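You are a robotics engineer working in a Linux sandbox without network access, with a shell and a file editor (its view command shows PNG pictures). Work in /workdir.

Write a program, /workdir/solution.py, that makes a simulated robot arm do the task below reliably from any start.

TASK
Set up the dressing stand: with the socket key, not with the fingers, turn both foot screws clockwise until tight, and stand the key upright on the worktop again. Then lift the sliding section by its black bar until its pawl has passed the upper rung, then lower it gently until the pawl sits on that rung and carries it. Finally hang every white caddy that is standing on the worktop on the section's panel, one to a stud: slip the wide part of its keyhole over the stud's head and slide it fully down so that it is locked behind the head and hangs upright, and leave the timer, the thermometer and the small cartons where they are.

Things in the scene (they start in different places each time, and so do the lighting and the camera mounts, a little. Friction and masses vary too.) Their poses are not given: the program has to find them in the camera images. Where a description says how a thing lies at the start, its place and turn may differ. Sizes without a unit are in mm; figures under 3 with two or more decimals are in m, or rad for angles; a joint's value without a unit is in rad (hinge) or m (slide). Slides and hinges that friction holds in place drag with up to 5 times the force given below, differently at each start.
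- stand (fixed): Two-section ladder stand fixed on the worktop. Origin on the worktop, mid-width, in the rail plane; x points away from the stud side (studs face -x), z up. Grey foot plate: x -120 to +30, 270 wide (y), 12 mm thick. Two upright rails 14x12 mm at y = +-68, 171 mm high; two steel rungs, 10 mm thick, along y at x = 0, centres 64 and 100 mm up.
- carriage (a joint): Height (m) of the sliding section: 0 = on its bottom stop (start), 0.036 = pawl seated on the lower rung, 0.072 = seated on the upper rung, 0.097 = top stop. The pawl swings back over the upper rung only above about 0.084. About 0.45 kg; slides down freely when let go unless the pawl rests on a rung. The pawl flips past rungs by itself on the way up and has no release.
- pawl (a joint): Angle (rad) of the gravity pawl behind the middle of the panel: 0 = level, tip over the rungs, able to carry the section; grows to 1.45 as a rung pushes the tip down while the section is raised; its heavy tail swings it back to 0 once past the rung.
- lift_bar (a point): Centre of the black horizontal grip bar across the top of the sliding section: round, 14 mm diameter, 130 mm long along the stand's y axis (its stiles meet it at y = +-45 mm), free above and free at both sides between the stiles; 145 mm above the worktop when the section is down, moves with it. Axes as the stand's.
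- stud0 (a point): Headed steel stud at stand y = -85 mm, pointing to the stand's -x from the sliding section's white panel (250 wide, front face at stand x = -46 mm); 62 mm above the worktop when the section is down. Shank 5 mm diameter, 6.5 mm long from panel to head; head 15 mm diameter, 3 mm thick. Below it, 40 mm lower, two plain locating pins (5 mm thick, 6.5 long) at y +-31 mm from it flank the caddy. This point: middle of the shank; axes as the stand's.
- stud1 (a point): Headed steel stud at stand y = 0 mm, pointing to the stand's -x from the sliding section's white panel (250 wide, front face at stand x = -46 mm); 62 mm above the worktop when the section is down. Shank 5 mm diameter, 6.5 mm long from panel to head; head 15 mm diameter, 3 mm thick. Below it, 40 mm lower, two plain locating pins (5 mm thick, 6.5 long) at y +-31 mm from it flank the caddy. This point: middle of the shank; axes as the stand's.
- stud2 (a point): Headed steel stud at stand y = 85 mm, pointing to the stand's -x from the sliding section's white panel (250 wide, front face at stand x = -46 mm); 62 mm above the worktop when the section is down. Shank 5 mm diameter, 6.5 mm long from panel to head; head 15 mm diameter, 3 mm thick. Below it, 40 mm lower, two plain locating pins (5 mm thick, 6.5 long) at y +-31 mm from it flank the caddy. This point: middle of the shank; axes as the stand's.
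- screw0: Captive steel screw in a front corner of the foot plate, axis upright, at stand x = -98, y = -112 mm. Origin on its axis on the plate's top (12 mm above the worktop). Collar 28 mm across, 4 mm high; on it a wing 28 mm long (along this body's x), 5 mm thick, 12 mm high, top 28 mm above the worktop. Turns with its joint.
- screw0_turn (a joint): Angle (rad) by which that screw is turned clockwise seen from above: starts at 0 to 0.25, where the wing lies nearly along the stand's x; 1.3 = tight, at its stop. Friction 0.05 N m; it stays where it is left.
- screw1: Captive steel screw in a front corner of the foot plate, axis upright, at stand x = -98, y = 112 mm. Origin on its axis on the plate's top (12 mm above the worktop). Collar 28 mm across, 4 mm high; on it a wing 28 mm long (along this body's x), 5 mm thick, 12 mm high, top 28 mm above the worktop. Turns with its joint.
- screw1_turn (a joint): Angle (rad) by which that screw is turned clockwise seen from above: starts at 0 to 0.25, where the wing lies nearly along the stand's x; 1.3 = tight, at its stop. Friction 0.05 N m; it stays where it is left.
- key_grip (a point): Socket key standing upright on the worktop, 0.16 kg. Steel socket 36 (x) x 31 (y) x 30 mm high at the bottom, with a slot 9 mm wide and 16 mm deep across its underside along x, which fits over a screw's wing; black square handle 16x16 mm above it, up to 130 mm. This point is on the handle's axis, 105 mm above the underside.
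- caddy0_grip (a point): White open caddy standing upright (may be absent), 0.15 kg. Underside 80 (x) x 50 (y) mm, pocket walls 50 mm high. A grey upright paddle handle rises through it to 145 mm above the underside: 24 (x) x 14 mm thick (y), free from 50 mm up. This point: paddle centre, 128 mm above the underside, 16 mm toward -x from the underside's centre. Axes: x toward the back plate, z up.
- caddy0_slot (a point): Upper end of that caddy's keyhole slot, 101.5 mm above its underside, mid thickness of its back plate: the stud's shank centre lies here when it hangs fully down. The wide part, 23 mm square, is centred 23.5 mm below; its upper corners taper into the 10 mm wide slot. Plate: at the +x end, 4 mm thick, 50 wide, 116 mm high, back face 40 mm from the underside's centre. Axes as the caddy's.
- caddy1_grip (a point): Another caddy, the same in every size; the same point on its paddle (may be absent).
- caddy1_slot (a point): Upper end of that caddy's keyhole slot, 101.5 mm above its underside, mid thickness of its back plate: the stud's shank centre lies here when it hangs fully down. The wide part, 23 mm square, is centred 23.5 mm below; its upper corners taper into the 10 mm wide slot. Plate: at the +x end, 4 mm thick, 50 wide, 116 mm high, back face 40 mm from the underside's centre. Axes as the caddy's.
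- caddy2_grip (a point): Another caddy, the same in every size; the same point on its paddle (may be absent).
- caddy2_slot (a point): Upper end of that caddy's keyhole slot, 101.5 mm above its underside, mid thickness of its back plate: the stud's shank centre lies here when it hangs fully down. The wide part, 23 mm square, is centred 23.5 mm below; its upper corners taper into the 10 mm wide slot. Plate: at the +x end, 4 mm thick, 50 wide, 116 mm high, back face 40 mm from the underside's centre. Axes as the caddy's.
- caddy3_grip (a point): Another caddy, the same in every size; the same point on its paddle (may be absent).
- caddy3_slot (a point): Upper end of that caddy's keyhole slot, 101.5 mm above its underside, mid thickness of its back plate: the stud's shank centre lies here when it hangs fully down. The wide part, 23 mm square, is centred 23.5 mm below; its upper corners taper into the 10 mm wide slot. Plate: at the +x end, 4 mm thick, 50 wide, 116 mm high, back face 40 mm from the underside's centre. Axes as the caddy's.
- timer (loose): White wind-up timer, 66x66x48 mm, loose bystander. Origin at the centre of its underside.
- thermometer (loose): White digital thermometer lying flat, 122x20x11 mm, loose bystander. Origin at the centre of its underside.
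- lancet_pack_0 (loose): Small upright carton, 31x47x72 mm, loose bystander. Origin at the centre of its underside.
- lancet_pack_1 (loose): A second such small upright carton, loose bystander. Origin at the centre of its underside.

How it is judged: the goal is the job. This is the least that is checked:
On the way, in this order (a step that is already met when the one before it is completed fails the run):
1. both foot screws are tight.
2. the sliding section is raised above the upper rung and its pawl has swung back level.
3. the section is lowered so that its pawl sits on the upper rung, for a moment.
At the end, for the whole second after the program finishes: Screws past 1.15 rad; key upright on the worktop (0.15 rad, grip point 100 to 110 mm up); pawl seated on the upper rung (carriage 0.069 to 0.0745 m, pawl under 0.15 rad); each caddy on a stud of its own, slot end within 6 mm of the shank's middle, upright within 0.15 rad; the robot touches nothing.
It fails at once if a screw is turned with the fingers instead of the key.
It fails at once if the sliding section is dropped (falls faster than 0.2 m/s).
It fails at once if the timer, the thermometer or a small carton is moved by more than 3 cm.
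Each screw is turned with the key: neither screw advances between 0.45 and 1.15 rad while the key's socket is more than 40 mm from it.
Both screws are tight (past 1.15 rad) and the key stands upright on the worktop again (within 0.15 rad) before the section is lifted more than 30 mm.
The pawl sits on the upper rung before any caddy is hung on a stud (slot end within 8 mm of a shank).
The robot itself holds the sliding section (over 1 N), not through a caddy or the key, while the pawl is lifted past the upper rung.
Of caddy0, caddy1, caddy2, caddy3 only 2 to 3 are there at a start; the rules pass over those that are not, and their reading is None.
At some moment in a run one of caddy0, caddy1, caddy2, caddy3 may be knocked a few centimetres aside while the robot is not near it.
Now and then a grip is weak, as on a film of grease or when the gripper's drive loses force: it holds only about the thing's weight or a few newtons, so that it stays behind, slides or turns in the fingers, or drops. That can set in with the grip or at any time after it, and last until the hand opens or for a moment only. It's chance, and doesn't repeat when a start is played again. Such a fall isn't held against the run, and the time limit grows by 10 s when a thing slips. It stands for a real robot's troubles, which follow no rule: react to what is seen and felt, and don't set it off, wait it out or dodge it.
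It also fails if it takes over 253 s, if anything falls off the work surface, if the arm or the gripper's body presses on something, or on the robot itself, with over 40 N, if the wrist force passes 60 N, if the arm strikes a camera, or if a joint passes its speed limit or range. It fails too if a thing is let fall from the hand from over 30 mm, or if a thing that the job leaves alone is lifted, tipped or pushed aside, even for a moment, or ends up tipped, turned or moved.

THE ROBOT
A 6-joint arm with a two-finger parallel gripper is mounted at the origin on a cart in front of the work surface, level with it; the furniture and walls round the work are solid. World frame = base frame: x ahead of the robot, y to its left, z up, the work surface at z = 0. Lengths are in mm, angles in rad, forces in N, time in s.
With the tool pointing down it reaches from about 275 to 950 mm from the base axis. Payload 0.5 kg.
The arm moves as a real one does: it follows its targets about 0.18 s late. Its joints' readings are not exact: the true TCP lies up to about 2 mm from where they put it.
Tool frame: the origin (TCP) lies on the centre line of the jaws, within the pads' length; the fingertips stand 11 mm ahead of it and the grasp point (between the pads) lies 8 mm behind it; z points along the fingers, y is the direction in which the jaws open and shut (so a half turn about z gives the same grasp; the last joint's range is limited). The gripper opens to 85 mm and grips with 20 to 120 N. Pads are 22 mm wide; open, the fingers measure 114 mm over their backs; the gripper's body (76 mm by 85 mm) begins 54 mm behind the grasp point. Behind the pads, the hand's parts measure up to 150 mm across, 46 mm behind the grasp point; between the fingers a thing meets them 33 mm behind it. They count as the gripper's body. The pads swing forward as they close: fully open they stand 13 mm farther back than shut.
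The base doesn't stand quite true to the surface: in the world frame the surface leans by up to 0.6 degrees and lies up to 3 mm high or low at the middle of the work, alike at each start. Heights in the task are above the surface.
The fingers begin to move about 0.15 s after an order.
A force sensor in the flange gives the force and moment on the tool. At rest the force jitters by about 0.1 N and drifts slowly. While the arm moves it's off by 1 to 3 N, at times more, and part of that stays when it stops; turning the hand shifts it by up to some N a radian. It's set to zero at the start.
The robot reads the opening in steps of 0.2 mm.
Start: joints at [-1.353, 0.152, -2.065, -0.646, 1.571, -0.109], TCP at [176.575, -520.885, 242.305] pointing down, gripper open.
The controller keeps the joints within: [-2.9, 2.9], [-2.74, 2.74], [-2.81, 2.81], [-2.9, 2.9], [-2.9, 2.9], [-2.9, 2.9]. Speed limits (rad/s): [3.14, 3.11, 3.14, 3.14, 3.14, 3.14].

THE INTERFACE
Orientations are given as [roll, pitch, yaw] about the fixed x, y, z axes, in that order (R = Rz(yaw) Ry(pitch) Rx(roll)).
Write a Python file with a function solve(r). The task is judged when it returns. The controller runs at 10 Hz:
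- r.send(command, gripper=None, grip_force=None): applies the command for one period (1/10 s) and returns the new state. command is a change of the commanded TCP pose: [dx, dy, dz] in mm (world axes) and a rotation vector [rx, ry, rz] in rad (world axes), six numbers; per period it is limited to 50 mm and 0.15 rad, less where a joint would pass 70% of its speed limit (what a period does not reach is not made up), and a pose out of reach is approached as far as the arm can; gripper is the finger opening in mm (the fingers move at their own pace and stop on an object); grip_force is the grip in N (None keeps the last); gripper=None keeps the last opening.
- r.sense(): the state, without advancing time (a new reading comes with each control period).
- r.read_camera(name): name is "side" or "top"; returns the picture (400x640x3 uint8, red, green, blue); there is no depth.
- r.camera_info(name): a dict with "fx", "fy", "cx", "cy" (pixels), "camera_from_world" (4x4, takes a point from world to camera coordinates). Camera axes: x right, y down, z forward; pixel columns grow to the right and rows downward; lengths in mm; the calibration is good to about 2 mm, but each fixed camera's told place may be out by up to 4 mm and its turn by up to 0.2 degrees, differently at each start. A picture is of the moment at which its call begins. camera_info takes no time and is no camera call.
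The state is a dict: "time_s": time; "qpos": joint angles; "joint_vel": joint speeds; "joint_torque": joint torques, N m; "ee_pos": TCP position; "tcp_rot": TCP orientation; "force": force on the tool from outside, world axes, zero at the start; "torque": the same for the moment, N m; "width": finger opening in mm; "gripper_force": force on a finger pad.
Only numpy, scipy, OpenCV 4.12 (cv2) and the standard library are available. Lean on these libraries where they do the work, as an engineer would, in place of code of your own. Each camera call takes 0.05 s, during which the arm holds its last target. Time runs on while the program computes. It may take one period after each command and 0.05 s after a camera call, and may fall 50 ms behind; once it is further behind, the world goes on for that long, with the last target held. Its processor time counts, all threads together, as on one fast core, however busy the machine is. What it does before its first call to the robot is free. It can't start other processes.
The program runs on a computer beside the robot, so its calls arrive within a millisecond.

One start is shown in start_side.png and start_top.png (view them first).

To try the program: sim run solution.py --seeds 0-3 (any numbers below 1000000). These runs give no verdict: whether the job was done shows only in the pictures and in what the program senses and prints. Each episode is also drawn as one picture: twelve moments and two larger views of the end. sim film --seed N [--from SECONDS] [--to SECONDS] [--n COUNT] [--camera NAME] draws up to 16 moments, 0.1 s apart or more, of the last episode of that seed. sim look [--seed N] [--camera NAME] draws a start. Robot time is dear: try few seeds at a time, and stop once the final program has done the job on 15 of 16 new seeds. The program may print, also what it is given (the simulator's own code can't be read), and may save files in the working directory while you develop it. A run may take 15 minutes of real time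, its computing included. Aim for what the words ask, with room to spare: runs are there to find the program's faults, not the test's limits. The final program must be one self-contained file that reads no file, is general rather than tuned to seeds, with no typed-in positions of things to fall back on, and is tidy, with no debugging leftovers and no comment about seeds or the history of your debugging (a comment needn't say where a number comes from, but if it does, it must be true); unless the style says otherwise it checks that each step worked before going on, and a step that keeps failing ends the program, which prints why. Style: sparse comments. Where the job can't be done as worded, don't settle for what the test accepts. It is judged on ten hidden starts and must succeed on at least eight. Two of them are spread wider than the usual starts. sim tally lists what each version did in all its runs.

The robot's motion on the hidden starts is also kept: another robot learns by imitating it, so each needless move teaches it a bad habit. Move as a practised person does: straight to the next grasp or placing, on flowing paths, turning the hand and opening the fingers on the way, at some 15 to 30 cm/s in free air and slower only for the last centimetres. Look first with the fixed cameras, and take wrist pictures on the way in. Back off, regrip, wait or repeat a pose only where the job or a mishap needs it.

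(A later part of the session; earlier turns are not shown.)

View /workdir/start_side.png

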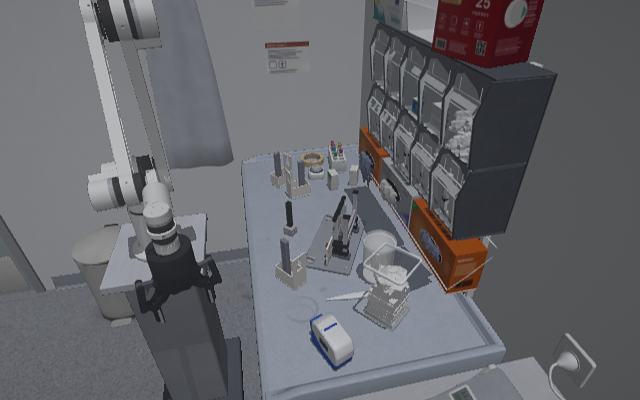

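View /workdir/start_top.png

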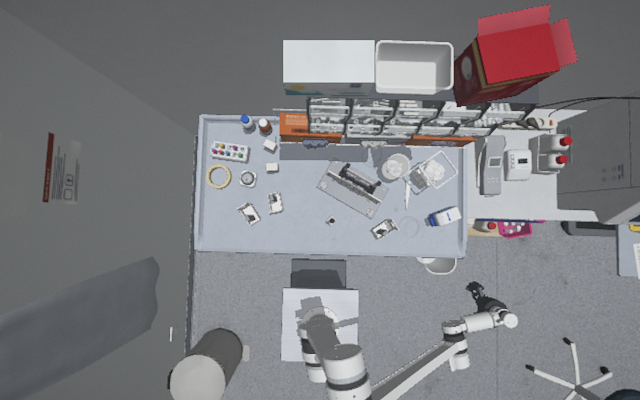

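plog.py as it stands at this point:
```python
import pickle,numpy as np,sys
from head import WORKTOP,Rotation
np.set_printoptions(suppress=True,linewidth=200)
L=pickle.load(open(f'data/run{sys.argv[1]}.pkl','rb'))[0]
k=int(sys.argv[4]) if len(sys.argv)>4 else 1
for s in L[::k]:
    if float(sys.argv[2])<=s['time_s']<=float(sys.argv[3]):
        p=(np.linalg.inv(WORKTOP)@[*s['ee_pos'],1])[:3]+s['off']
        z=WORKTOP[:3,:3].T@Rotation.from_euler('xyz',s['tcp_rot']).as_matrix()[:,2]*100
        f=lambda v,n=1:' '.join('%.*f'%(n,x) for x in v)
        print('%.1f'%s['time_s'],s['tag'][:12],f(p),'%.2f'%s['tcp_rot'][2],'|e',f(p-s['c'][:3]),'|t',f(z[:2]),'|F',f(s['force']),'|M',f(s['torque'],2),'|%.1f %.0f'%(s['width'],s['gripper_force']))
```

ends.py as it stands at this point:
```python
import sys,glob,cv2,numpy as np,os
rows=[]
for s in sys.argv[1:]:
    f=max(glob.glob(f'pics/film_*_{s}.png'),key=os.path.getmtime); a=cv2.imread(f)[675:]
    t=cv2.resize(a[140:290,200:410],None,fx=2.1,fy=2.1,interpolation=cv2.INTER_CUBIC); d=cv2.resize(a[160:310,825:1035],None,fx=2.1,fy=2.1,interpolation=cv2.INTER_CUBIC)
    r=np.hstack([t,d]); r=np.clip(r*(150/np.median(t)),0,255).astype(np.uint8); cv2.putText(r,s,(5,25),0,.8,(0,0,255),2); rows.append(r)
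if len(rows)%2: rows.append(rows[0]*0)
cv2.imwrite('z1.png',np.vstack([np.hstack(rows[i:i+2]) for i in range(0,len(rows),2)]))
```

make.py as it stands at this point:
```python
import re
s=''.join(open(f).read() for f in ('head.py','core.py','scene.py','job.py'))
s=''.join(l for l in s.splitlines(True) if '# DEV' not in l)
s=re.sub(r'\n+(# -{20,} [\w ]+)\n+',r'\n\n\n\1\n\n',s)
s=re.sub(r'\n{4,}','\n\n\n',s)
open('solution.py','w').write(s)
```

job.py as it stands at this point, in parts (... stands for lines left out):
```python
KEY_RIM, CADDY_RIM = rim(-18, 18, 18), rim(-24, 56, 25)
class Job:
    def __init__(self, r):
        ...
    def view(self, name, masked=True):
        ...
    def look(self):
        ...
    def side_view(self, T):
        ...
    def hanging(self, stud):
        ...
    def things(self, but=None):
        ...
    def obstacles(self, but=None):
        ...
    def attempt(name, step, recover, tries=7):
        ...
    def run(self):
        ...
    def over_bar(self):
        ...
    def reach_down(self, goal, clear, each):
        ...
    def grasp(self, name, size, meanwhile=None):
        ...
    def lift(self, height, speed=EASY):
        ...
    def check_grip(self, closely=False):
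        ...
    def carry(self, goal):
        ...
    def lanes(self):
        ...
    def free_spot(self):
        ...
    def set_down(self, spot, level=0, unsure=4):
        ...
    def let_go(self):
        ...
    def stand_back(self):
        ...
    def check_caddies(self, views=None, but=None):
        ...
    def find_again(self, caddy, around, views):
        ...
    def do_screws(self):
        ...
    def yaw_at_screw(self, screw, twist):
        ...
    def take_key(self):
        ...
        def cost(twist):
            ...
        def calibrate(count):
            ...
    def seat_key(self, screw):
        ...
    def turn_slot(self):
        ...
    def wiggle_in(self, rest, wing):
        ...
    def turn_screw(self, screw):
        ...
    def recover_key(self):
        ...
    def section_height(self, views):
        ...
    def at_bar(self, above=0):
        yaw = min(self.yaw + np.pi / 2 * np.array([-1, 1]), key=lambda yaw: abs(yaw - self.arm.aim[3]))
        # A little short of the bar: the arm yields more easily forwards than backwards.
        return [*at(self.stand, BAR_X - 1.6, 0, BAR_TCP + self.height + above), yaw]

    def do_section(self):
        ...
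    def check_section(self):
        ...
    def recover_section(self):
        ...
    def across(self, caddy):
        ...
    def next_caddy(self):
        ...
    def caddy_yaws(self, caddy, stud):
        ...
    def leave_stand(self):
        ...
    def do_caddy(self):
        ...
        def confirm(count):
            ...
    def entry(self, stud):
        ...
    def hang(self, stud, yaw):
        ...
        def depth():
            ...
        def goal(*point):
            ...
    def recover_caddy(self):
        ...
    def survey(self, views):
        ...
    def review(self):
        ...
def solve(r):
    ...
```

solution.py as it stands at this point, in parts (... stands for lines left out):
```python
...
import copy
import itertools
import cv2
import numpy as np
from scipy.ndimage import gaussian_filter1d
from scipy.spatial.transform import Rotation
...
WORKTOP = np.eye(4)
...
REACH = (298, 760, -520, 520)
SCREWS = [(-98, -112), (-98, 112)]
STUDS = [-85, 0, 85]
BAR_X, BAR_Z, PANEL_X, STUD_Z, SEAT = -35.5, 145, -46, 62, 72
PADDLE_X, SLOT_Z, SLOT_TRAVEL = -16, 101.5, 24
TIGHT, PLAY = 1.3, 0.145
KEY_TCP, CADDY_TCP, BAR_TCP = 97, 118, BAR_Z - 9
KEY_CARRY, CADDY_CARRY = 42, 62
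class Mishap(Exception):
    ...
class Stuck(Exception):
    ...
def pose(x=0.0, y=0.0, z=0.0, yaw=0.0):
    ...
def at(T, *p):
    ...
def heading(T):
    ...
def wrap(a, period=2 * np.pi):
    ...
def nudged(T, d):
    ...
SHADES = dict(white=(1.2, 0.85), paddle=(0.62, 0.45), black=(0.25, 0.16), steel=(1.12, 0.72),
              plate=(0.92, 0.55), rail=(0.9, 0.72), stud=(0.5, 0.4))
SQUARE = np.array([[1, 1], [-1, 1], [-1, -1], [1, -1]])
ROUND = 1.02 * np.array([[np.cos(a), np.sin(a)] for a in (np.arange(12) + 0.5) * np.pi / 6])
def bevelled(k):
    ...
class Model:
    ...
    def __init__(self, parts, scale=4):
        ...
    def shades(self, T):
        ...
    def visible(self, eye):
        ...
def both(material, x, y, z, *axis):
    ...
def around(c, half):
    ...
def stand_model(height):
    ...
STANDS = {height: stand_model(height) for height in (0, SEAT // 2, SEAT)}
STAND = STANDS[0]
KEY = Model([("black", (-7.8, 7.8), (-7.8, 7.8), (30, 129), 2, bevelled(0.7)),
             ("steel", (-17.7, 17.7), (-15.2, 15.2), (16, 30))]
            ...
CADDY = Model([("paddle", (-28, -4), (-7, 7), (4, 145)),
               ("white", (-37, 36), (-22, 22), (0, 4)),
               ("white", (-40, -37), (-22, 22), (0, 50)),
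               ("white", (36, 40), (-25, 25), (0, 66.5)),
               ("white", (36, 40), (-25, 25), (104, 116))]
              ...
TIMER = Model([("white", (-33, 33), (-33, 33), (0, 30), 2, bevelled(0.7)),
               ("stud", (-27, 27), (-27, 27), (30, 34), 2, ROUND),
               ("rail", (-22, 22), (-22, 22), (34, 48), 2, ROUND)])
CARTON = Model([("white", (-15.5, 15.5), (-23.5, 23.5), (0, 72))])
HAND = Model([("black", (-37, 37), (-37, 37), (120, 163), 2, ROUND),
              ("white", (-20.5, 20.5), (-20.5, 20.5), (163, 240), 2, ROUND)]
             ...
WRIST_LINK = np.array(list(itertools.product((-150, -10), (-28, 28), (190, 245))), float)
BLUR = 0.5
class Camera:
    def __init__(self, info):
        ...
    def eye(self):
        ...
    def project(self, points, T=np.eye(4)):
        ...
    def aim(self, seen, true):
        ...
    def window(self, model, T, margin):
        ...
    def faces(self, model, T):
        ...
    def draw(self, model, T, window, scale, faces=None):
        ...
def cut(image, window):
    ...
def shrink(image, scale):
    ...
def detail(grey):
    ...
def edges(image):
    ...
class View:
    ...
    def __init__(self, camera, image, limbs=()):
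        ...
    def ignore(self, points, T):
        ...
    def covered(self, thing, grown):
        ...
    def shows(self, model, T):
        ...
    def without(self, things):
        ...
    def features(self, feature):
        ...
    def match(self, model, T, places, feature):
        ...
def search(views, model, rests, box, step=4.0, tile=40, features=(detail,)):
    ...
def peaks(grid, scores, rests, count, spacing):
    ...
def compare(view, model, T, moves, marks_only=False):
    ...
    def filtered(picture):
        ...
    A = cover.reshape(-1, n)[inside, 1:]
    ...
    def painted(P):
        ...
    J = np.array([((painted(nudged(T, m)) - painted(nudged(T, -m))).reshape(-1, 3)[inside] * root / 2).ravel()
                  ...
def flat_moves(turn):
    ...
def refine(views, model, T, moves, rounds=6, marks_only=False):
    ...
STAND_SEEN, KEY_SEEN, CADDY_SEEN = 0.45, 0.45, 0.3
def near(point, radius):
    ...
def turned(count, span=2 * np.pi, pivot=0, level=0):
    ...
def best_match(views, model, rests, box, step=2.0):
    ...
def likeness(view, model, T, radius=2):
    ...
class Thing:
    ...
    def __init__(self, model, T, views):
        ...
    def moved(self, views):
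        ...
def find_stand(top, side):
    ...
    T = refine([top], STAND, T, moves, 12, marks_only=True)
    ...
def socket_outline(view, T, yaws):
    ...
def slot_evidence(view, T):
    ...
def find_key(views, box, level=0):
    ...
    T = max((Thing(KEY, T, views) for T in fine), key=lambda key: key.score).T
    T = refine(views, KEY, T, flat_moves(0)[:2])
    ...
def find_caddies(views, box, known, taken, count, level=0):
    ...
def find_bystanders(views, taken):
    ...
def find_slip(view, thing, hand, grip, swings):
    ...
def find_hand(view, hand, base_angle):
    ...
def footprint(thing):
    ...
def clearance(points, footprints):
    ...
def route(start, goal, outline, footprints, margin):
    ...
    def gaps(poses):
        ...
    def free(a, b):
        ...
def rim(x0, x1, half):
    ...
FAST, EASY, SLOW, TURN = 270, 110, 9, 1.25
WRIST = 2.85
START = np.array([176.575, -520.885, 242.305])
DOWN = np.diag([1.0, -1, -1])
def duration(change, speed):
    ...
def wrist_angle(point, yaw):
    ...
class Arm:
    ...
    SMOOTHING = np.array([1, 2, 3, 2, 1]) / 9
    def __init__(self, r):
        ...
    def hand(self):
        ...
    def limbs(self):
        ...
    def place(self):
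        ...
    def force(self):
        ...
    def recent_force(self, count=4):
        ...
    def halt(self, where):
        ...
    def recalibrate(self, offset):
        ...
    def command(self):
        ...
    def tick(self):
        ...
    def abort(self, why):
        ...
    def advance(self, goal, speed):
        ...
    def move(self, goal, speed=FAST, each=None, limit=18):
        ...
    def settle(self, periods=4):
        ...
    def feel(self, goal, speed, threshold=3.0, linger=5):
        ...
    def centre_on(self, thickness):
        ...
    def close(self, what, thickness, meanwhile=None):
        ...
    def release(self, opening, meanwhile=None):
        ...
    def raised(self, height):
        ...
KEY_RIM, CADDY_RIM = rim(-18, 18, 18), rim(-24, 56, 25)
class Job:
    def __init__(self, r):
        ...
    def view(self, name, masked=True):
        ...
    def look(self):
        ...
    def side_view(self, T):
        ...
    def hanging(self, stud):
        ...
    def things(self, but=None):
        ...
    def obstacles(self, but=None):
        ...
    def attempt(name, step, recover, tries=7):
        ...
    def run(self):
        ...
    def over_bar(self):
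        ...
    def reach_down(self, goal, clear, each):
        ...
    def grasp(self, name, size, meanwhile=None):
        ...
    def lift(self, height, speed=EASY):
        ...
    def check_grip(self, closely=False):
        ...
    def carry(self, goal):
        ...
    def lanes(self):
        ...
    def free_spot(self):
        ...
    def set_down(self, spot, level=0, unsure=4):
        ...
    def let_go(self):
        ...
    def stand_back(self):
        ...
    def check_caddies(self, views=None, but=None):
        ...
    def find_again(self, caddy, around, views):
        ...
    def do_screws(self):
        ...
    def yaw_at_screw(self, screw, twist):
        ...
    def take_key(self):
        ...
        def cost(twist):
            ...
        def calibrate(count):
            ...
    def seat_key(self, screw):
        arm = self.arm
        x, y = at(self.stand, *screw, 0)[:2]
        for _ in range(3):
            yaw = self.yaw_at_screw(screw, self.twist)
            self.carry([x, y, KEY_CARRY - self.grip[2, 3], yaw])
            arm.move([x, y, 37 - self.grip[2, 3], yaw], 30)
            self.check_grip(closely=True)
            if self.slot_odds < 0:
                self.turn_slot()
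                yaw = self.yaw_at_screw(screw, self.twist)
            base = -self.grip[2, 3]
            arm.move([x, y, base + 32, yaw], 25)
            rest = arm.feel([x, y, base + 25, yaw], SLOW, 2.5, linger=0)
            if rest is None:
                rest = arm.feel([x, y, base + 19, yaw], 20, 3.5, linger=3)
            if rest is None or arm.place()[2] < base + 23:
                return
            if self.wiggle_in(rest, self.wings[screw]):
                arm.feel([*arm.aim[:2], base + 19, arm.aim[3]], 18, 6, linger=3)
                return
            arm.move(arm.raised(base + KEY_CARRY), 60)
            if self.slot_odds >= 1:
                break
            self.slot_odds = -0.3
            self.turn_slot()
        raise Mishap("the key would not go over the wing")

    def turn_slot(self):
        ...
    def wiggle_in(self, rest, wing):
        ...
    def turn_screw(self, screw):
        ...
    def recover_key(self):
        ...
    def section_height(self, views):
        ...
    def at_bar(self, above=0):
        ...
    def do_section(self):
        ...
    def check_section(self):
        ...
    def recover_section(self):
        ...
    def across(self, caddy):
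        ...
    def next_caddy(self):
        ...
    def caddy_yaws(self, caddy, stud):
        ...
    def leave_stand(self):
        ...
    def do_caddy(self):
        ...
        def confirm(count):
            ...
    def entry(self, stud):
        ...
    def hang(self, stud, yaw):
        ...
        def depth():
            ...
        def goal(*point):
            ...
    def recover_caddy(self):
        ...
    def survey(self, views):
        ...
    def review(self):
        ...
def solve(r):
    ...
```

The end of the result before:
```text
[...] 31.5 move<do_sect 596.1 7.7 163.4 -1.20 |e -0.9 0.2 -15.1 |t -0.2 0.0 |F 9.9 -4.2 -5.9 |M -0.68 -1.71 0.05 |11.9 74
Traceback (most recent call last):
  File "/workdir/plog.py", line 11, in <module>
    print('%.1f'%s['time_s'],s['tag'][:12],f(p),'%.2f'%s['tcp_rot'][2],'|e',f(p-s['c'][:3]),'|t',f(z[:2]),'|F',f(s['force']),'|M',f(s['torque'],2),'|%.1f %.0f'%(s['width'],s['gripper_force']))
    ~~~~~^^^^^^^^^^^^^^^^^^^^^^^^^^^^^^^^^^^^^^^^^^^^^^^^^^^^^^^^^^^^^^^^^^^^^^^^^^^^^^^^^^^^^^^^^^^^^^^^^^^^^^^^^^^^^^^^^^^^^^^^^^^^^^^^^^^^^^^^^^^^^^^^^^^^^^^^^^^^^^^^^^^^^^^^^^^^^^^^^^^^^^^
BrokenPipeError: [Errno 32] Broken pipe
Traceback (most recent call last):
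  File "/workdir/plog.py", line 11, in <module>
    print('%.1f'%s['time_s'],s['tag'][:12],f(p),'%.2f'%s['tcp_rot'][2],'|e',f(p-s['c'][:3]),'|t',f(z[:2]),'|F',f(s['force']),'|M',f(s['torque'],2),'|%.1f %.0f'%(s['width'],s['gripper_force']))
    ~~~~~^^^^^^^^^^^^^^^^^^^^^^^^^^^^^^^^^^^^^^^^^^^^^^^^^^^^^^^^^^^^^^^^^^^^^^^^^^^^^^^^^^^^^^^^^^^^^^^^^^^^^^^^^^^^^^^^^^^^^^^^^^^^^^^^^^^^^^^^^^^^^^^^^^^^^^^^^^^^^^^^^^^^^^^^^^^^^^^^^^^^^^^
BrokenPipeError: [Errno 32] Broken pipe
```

```bash
cd /workdir; python3 plog.py 15 41.6 44.2 | cut -c1-130; python3 ends.py 15 203
```

View /workdir/z1.png

```text
41.6 feel<hang<do 563.2 -96.8 174.5 0.37 |e -2.3 -0.9 0.0 |t 0.0 -0.0 |F -2.3 -0.4 -0.9 |M 0.02 -0.05 0.03 |13.0 79
41.7 feel<hang<do 564.6 -96.3 174.5 0.37 |e -2.3 -0.9 0.0 |t 0.0 -0.0 |F -2.4 -0.8 -1.1 |M 0.02 -0.04 0.05 |13.0 79
41.8 feel<hang<do 565.9 -95.8 174.5 0.37 |e -2.3 -0.9 0.0 |t -0.0 -0.0 |F -3.3 -1.2 -0.2 |M -0.03 0.19 0.09 |13.0 79
41.9 feel<hang<do 566.0 -95.5 173.6 0.37 |e -3.5 -1.1 -0.9 |t -0.4 0.0 |F -9.2 -3.5 0.8 |M -0.46 1.28 0.22 |13.0 79
42.0 move<hang<do 566.1 -95.4 172.7 0.37 |e 0.1 0.3 -1.4 |t -0.6 -0.0 |F -11.3 -4.2 0.7 |M -0.58 1.67 0.25 |13.0 80
42.1 move<hang<do 566.1 -95.4 172.6 0.37 |e 0.2 0.4 -0.5 |t -0.7 -0.0 |F -11.0 -3.9 0.6 |M -0.58 1.57 0.26 |13.0 80
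42.2 move<hang<do 566.1 -95.4 172.6 0.37 |e 0.3 0.4 1.5 |t -0.7 -0.0 |F -11.2 -3.8 0.6 |M -0.57 1.58 0.24 |13.0 80
42.3 move<hang<do 566.2 -95.5 172.5 0.37 |e 0.6 0.4 4.0 |t -0.5 -0.1 |F -12.7 -4.1 1.4 |M -0.59 1.96 0.31 |13.0 80
42.4 move<hang<do 566.1 -95.5 170.9 0.37 |e 0.8 0.4 5.4 |t -0.4 -0.2 |F -12.5 -4.6 1.5 |M -0.63 1.85 0.27 |13.0 80
42.5 feel<hang<do 566.1 -95.5 168.3 0.37 |e 0.9 0.5 5.5 |t -0.4 -0.2 |F -11.6 -3.7 1.4 |M -0.57 1.70 0.27 |13.0 80
42.6 feel<hang<do 566.0 -95.5 165.5 0.37 |e 1.0 0.6 5.1 |t -0.4 -0.2 |F -11.1 -3.4 1.1 |M -0.52 1.52 0.25 |13.0 80
42.7 feel<hang<do 566.0 -95.5 163.0 0.37 |e 1.1 0.7 4.2 |t -0.3 -0.2 |F -10.6 -3.5 0.9 |M -0.48 1.41 0.23 |13.0 80
42.8 feel<hang<do 566.0 -95.5 161.0 0.37 |e 1.1 0.7 3.3 |t -0.3 -0.2 |F -10.0 -3.3 0.5 |M -0.44 1.35 0.22 |13.0 80
42.9 feel<hang<do 566.0 -95.5 159.6 0.37 |e 1.1 0.7 2.7 |t -0.3 -0.2 |F -9.8 -3.6 0.7 |M -0.45 1.34 0.22 |13.0 80
43.0 feel<hang<do 565.9 -95.5 158.5 0.37 |e 1.1 0.6 2.5 |t -0.3 -0.2 |F -9.8 -3.3 0.9 |M -0.45 1.35 0.22 |13.0 80
43.1 feel<hang<do 565.9 -95.5 157.5 0.37 |e 1.1 0.6 2.5 |t -0.3 -0.2 |F -10.1 -3.8 0.8 |M -0.44 1.37 0.22 |13.0 80
43.2 feel<hang<do 565.9 -95.5 156.6 0.37 |e 1.0 0.6 2.5 |t -0.3 -0.2 |F -10.0 -3.6 1.3 |M -0.45 1.37 0.22 |13.0 80
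43.3 feel<hang<do 566.8 -95.3 156.3 0.37 |e 1.9 0.8 3.0 |t 0.1 -0.1 |F -4.6 -1.9 -0.6 |M -0.07 0.29 0.09 |13.6 42
43.4 feel<hang<do 567.9 -95.3 156.2 0.37 |e 3.0 0.8 3.8 |t 0.5 -0.1 |F -3.6 -1.5 2.9 |M -0.03 0.12 0.11 |13.0 80
43.5 feel<hang<do 567.8 -95.4 155.8 0.37 |e 2.9 0.7 4.3 |t 0.6 -0.1 |F -6.6 -2.5 7.5 |M -0.09 0.36 0.10 |13.0 81
43.6 release<do_c 567.8 -95.4 155.5 0.37 |e 3.0 0.7 -0.3 |t 0.7 -0.2 |F -8.9 -2.6 10.4 |M -0.10 0.66 0.15 |13.0 82
43.8 move<leave_s 566.4 -94.9 154.3 0.37 |e 2.3 1.5 -3.3 |t 0.1 0.0 |F -2.4 -0.2 0.5 |M 0.03 -0.07 0.04 |33.7 0
43.9 move<leave_s 565.0 -94.9 154.2 0.37 |e 3.2 2.5 -8.3 |t -0.3 0.2 |F -1.7 -0.6 0.1 |M 0.03 -0.06 0.04 |41.9 0
44.0 move<leave_s 563.0 -95.8 157.7 0.37 |e 5.8 3.4 -14.6 |t -0.4 0.2 |F -1.9 -0.6 -1.1 |M 0.01 -0.07 0.04 |44.1 0
44.1 move<leave_s 559.6 -97.5 165.5 0.37 |e 8.7 4.1 -19.9 |t -0.3 0.2 |F -1.0 -0.2 -0.3 |M 0.01 -0.06 0.04 |44.1 0
```

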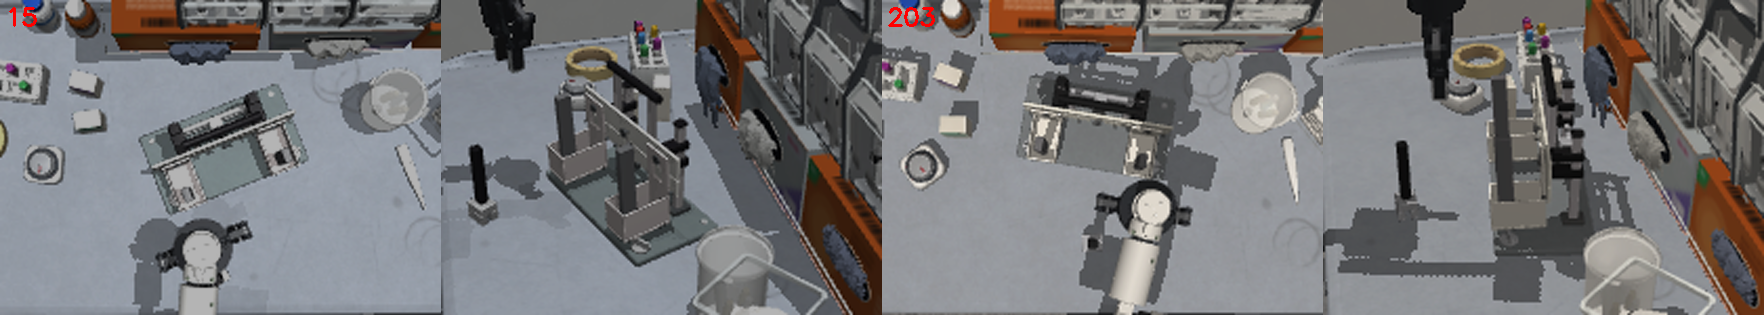

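```bash
cd /workdir; cat > sc.py <<'E'
from lib import *
import pickle
np.set_printoptions(suppress=True)
for k in [0,1,2,*range(4,20),102,203]:
    L,P,I=pickle.load(open(f'data/run{k}.pkl','rb'))
    V=[View(Camera(I[n]),p[2]) for n,p in zip(('top','side'),P)]
    S=find_stand(*V);T=np.linalg.inv(S)
    def H(s):
        X=pose(*s['ee_pos']);X[:3,:3]=Rotation.from_euler('xyz',s['tcp_rot']).as_matrix()@DOWN
        return T@pose(*s['off'])@np.linalg.inv(WORKTOP)@X
    o=[]
    for i,(a,b) in enumerate(zip(L,L[1:])):
        if b['tag'].startswith('turn_screw') and not a['tag'].startswith('turn_s'):
            w=any(x['tag'].startswith('wiggle') for x in L[i-15:i]); X=H(a); p=at(X,0,0,-97)
            f=T[:3,:3]@(np.array(L[i]['force'])-L[i-14]['force'])
            o.append('%s y%+d d(%4.1f %4.1f) tcp(%4.1f) Fy%5.1f yaw %5.2f'%('W' if w else '-',np.sign(p[1]),p[0]+98,p[1]-112*np.sign(p[1]),X[1,3]-112*np.sign(p[1]),f[1],heading(X)))
    hang=[at(H(a),0,0,0) for a,b in zip(L,L[1:]) if a['tag'].startswith('feel<hang') and b['tag'].startswith('release')]
    print('%3d'%k,'%5.2f'%heading(S),L[-1]['off'][:2].round(1),' | '.join(o))
E
OPENBLAS_NUM_THREADS=1 python3 sc.py
```

```text
  0  0.17 [4.6 1.3] - y+1 d(-1.1 -0.2) tcp(-0.2) Fy -1.4 yaw  1.44 | - y-1 d(-2.0 -0.2) tcp(-0.2) Fy  0.4 yaw  1.44
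  1  0.01 [-1.6  4.6] - y-1 d(-0.9 -0.7) tcp(-0.7) Fy  0.1 yaw -0.12 | - y+1 d(-1.7 -0.6) tcp(-0.6) Fy -0.4 yaw -0.12
  2 -0.63 [4.1 1.3] - y+1 d( 0.1 -0.2) tcp(-0.2) Fy -0.0 yaw -0.12 | - y-1 d(-0.3 -0.3) tcp(-0.3) Fy  2.1 yaw -0.20
  4  0.11 [-3.5  2.2] W y-1 d(-0.1 -0.3) tcp(-0.2) Fy  0.5 yaw -0.03 | - y+1 d(-0.1 -0.3) tcp(-0.3) Fy  1.0 yaw -0.12
  5 -0.11 [0.3 0.5] W y+1 d( 1.8  1.6) tcp( 1.6) Fy -0.3 yaw -0.04 | - y-1 d( 1.9 -0.2) tcp(-0.1) Fy -0.4 yaw -0.11
  6  0.11 [ 2.2 -1.5] - y-1 d(-1.0  0.3) tcp( 0.3) Fy -0.2 yaw -0.13 | - y+1 d(-1.1  0.3) tcp( 0.3) Fy -0.4 yaw -0.15
  7 -0.40 [ 1.2 -0.5] - y-1 d( 1.6 -0.5) tcp(-0.4) Fy -1.4 yaw -0.12 | W y+1 d(-3.3 -1.5) tcp(-1.5) Fy  1.2 yaw -0.20
  8 -0.20 [ 0.1 -1.2] - y-1 d( 0.7 -0.8) tcp(-0.8) Fy  1.0 yaw -0.12 | - y+1 d(-0.5 -0.5) tcp(-0.5) Fy -0.4 yaw -0.13
  9  0.26 [6.9 1.7] - y+1 d( 0.4 -0.8) tcp(-0.8) Fy -0.1 yaw -0.12 | - y-1 d( 0.2 -1.3) tcp(-1.2) Fy  1.6 yaw -0.13
 10 -0.40 [1.  1.2] - y+1 d( 0.6  0.4) tcp( 0.4) Fy -1.7 yaw -0.12 | W y-1 d(-0.1  0.0) tcp(-0.0) Fy -0.4 yaw -0.06
 11 -0.19 [-4.9 -1.6] W y-1 d( 0.2  1.3) tcp( 1.3) Fy  1.8 yaw  1.37 | - y+1 d( 1.1  0.0) tcp(-0.1) Fy -1.7 yaw  1.46
 12 -0.57 [1.2 3.2] W y+1 d(-0.7  0.1) tcp( 0.2) Fy -2.0 yaw -0.19 | - y-1 d( 1.9  0.7) tcp( 0.7) Fy -0.4 yaw -0.12
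 13  0.00 [2.1 0.5] - y-1 d(-0.3 -0.5) tcp(-0.5) Fy -0.7 yaw -0.13 | - y+1 d(-0.1 -0.3) tcp(-0.3) Fy -0.6 yaw -0.15
 14  0.12 [-1.   4.5] - y-1 d(-0.4 -0.2) tcp(-0.2) Fy -2.4 yaw  1.45 | W y+1 d(-2.1  0.2) tcp( 0.2) Fy -0.2 yaw  1.52
 15  0.37 [-0.3  0.7] W y-1 d(-0.6 -0.1) tcp(-0.0) Fy  2.4 yaw -0.03 | W y+1 d(-0.1 -4.0) tcp(-4.1) Fy  4.0 yaw -0.21
 16 -0.16 [-0.4 -3.3] W y+1 d(-3.1  0.5) tcp( 0.4) Fy  0.2 yaw -0.03 | - y-1 d(-2.7  0.5) tcp( 0.4) Fy  0.1 yaw -0.17
 17 -0.00 [-2.3  1.8] - y+1 d(-1.0 -1.0) tcp(-1.1) Fy -0.2 yaw -0.12 | W y-1 d( 0.0 -1.5) tcp(-1.5) Fy  0.8 yaw -0.04
 18 -0.09 [2.  4.6] - y-1 d( 0.7 -0.4) tcp(-0.4) Fy -0.1 yaw -0.13 | W y+1 d( 0.3  0.2) tcp( 0.1) Fy -0.5 yaw -0.11
 19 -0.03 [1.8 4.2] W y+1 d(-0.2 -3.6) tcp(-3.7) Fy  0.7 yaw -0.08 | - y+1 d( 0.7 -3.3) tcp(-3.4) Fy -1.4 yaw -0.80 | - y+1 d(-1.4 -3.8) tcp(-3.7) Fy  0.7 yaw -1.51 | W y-1 d( 0.2 -0.7) tcp(-0.6) Fy  0.1 yaw -0.11
102  0.23 [5.2 3.3] - y+1 d(-0.1 -0.1) tcp(-0.1) Fy -0.7 yaw -0.13 | - y-1 d( 0.2 -0.2) tcp(-0.2) Fy  0.8 yaw -0.15
203 -0.16 [-0.1  3.8] W y+1 d(-0.8 -3.3) tcp(-3.3) Fy -0.7 yaw -0.18 | W y-1 d(-1.6 -3.3) tcp(-3.3) Fy  1.4 yaw -0.02
```

```bash
cd /workdir; python3 - <<'E'
def sub(f,a,b):
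    s=open(f).read(); assert s.count(a)==1,(f,a,s.count(a)); open(f,'w').write(s.replace(a,b))
sub('job.py','BAR_X - 1.6','BAR_X - 1.3')
sub('job.py','''18, 6, linger=3)
''','''18, 6, linger=3)
                aside = (arm.place()[:2] - (x, y)) @ self.stand[:2, 1]
                self.stand = self.stand @ pose(y=np.clip(aside / 2, -2, 2))
''')
E
python3 make.py; awk 'length>120{print FILENAME": "FNR}' solution.py; sim run solution.py --seeds 300-305 | tee -a final.log | grep -v "drawn\|printed" | sed 's/peaks (.*limit)://'; python3 ends.py 300 301 302 303 304 305
```

View /workdir/z1.png

```text
seed 300: ran (52.4 s, 3.15 s of it while the program computed)
   {'wrist_N': 23.2, 'joint_speed': 0.48}
    Done: screws tight, key standing, section on the upper rung, 2 caddies hung.
seed 301: stopped at 46.59 s: the force at the wrist passed 60 N (46.59 s, 3.17 s of it while the program computed)
   {'wrist_N': 63.02, 'joint_speed': 0.48}
    hanging a caddy: the grip on the caddy went weak
    hanging a caddy: the hand met something on its way
seed 302: ran (54.3 s, 3.45 s of it while the program computed)
   {'wrist_N': 22.25, 'joint_speed': 0.48}
    Done: screws tight, key standing, section on the upper rung, 2 caddies hung.
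seed 303: ran (61.15 s, 2.75 s of it while the program computed)
   {'wrist_N': 24.27, 'joint_speed': 0.5}
    Done: screws tight, key standing, section on the upper rung, 3 caddies hung.
seed 304: ran (63.03 s, 2.63 s of it while the program computed)
   {'wrist_N': 19.47, 'joint_speed': 0.49}
    Done: screws tight, key standing, section on the upper rung, 3 caddies hung.
seed 305: ran (72.1 s, 3.3 s of it while the program computed)
   {'wrist_N': 18.97, 'joint_speed': 0.48}
    hanging a caddy: the grip on the caddy went weak
    hanging a caddy: the grip on the caddy went weak
    Done: screws tight, key standing, section on the upper rung, 3 caddies hung.
6 run
```

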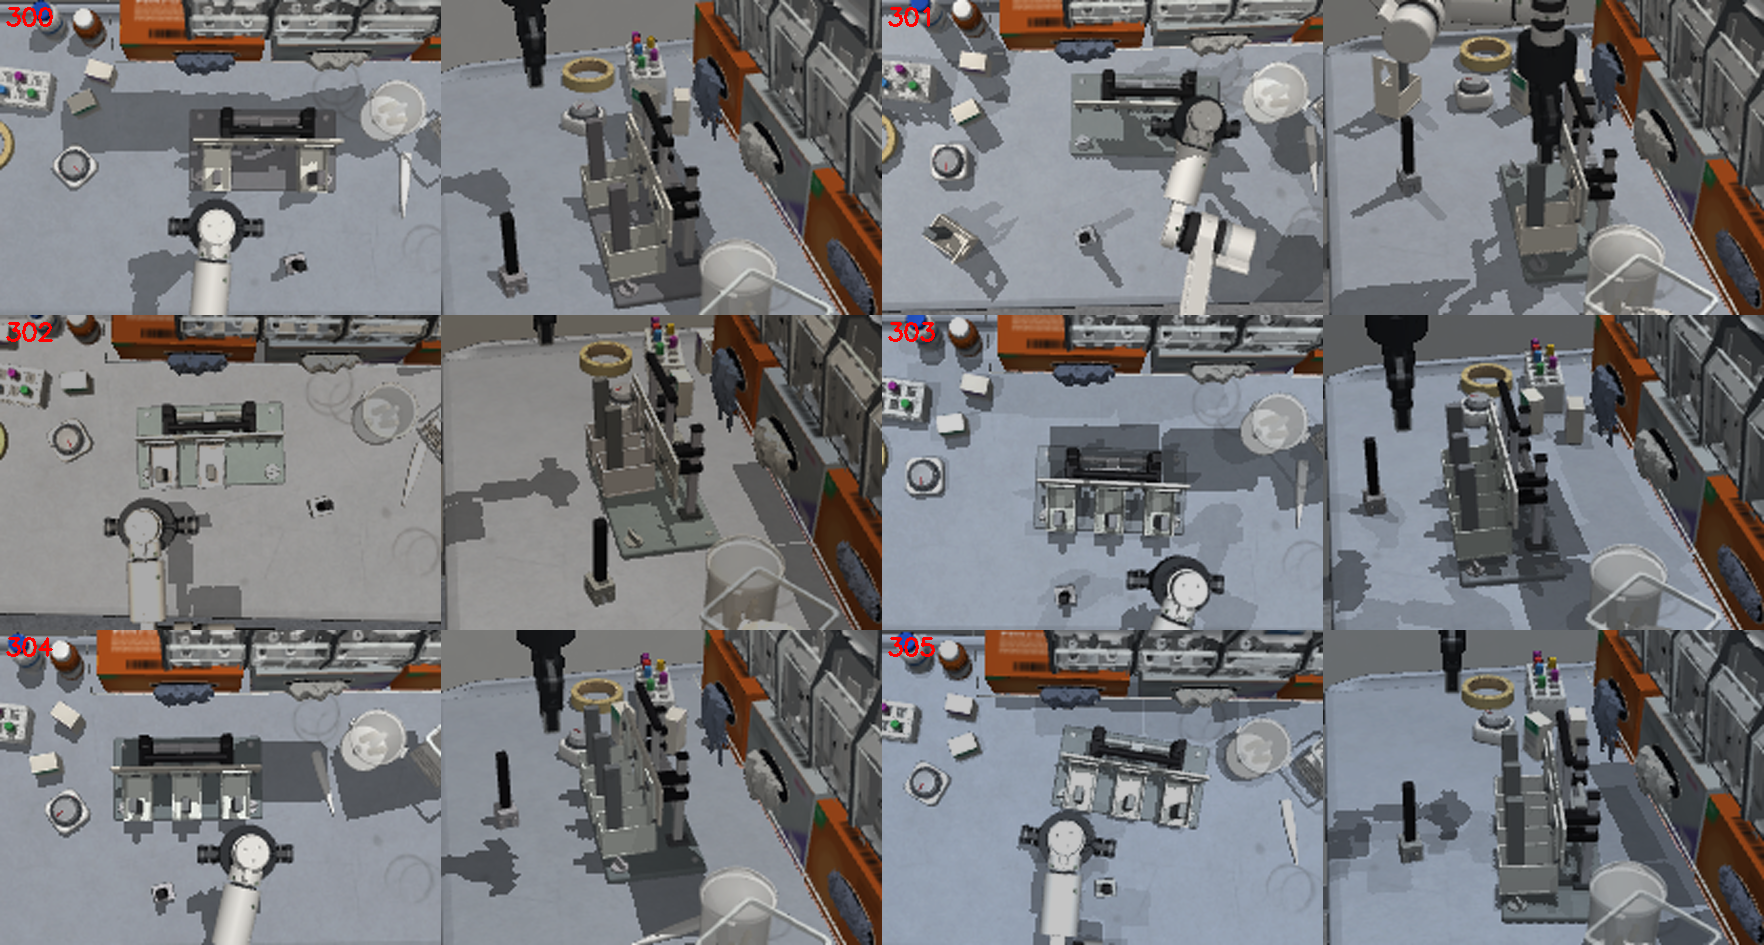

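```bash
cd /workdir; sim film --seed 301 --from 39.5 --to 46.6 --n 16 --camera side
```

```text
picture: /workdir/pics/part_3_301.png
```

View /workdir/pics/part_3_301.png

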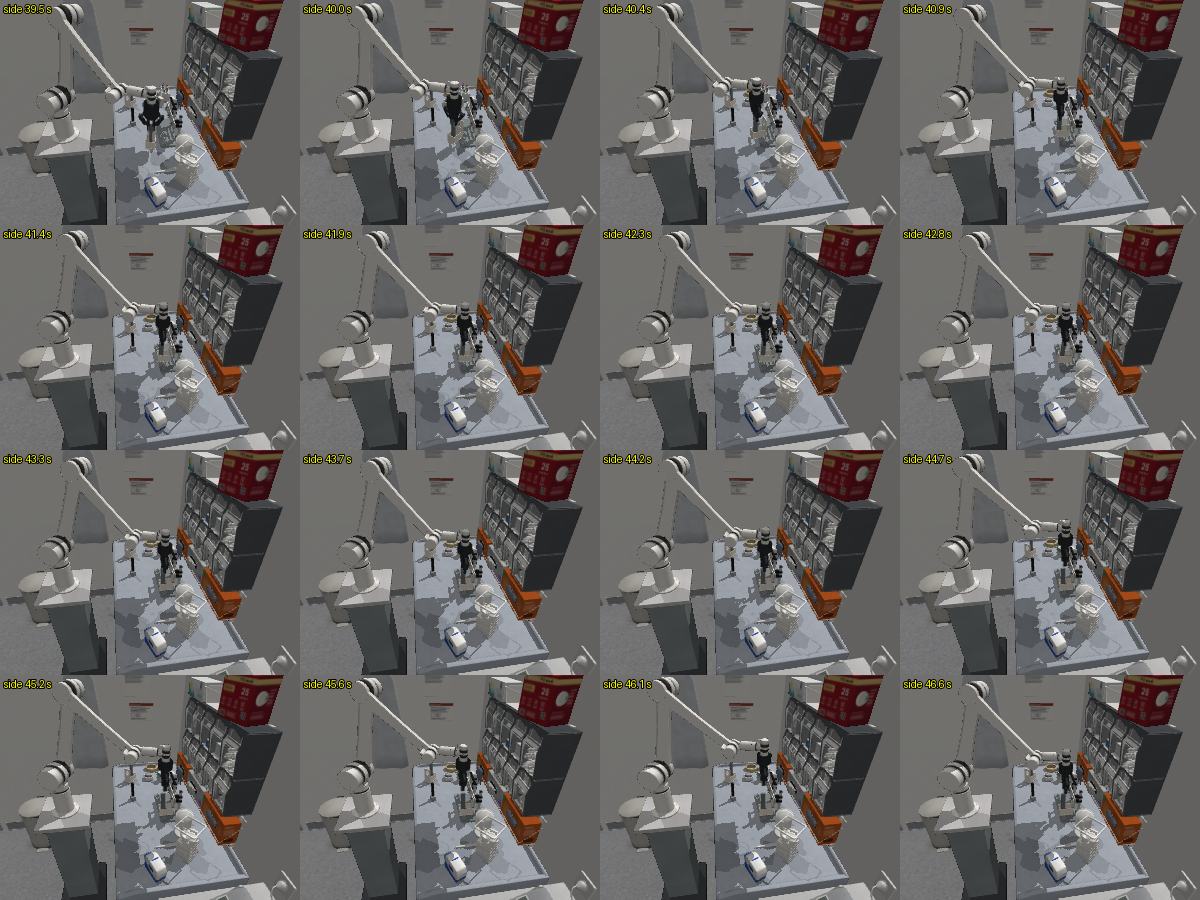

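```bash
cd /workdir; cat head.py core.py scene.py job.py > lib.py; cat > hg.py <<'E'
from lib import *
import pickle
from multiprocessing import Pool
class R:
    def __init__(s,st): s.st=st
    def sense(s): return s.st
def one(k):
    L,P,I=pickle.load(open(f'data/run{k}.pkl','rb'))
    C=[Camera(I[n]) for n in ('top','side')]
    S=find_stand(*[View(c,p[2]) for c,p in zip(C,P)])
    a=Arm(R(P[-1][1])); a.offset=L[-1]['off']
    V=[View(c,p[2],a.limbs()) for c,p in zip(C,P[-2:])]
    if P[-2][0]!='top': return ''
    hung=[at(np.linalg.inv(S),*x['ee_pos'])[1] for x,b in zip(L,L[1:]) if x['tag'].startswith('feel<hang') and b['tag'].startswith('release')]
    o=[]
    for s in STUDS:
        T=S@pose(PANEL_X - 40, s, STUD_Z + SEAT - SLOT_Z); t=Thing(CADDY,T,V); u=Thing(CADDY,T@pose(z=-20.5),V)
        o.append('%s %s %.2f (%.2f)'%('HUNG ' if any(abs(h-s)<20 for h in hung) else 'empty',t.scores.round(2),t.score,u.score))
    return '%3d '%k+' | '.join(o)
with Pool(4) as p: print('\n'.join(p.map(one,[0,1,2,*range(4,20),102,203])))
E
OPENBLAS_NUM_THREADS=1 python3 hg.py
```

```text
  0 HUNG  [0.33 0.34] 0.33 (0.30) | HUNG  [0.29 0.22] 0.25 (0.27) | HUNG  [0.41 0.15] 0.25 (0.25)
  1 HUNG  [0.44 0.35] 0.40 (0.36) | empty [0.15 0.01] 0.04 (0.05) | HUNG  [0.43 0.37] 0.40 (0.35)
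  2 HUNG  [0.45 0.46] 0.45 (0.36) | HUNG  [0.34 0.21] 0.27 (0.20) | HUNG  [0.31 0.16] 0.22 (0.21)
  4 HUNG  [0.49 0.36] 0.42 (0.37) | HUNG  [0.39 0.19] 0.28 (0.26) | HUNG  [0.45 0.32] 0.38 (0.35)
  5 HUNG  [0.44 0.35] 0.39 (0.34) | empty [0.17 0.12] 0.14 (0.15) | HUNG  [0.3  0.43] 0.36 (0.31)
  6 HUNG  [0.51 0.36] 0.43 (0.37) | empty [0.08 0.01] 0.03 (0.05) | HUNG  [0.48 0.4 ] 0.44 (0.40)
  7 HUNG  [0.49 0.48] 0.48 (0.41) | empty [ 0.15 -0.  ] 0.00 (0.00) | HUNG  [0.51 0.36] 0.43 (0.36)
  8 HUNG  [0.44 0.49] 0.46 (0.39) | HUNG  [0.28 0.34] 0.31 (0.31) | HUNG  [0.31 0.38] 0.35 (0.31)
  9 HUNG  [0.4  0.33] 0.36 (0.34) | HUNG  [0.36 0.25] 0.30 (0.31) | HUNG  [0.39 0.3 ] 0.35 (0.33)
 10 HUNG  [0.34 0.38] 0.36 (0.33) | empty [0.19 0.  ] 0.03 (0.06) | HUNG  [0.44 0.33] 0.38 (0.32)
 11 HUNG  [0.33 0.48] 0.40 (0.36) | HUNG  [0.42 0.3 ] 0.36 (0.38) | HUNG  [0.43 0.29] 0.35 (0.31)
 12 HUNG  [0.39 0.46] 0.42 (0.33) | HUNG  [0.37 0.23] 0.29 (0.23) | HUNG  [0.53 0.16] 0.29 (0.25)
 13 HUNG  [0.51 0.34] 0.42 (0.34) | HUNG  [0.59 0.16] 0.31 (0.28) | HUNG  [0.61 0.24] 0.38 (0.31)
 14 HUNG  [0.38 0.34] 0.36 (0.32) | HUNG  [0.36 0.28] 0.32 (0.31) | empty [0.17 0.03] 0.07 (0.05)
 15 HUNG  [0.47 0.37] 0.42 (0.36) | empty [0.18 0.08] 0.12 (0.07) | HUNG  [0.31 0.49] 0.39 (0.34)
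 16 HUNG  [0.44 0.41] 0.43 (0.35) | HUNG  [0.41 0.26] 0.33 (0.36) | HUNG  [0.46 0.27] 0.35 (0.32)
 17 HUNG  [0.48 0.41] 0.44 (0.39) | empty [ 0.08 -0.04] 0.00 (0.00) | HUNG  [0.48 0.35] 0.41 (0.37)
 18 empty [0.15 0.03] 0.07 (0.10) | empty [0.17 0.12] 0.14 (0.09) | HUNG  [0.41 0.47] 0.44 (0.39)
 19 HUNG  [0.42 0.41] 0.42 (0.35) | empty [ 0.28 -0.03] 0.00 (0.04) | HUNG  [0.49 0.42] 0.45 (0.36)
102 empty [0.07 0.01] 0.03 (0.04) | HUNG  [0.26 0.37] 0.31 (0.28) | HUNG  [0.31 0.32] 0.31 (0.30)
203 HUNG  [0.42 0.41] 0.41 (0.35) | empty [0.18 0.31] 0.24 (0.26) | HUNG  [0.38 0.37] 0.38 (0.36)
```

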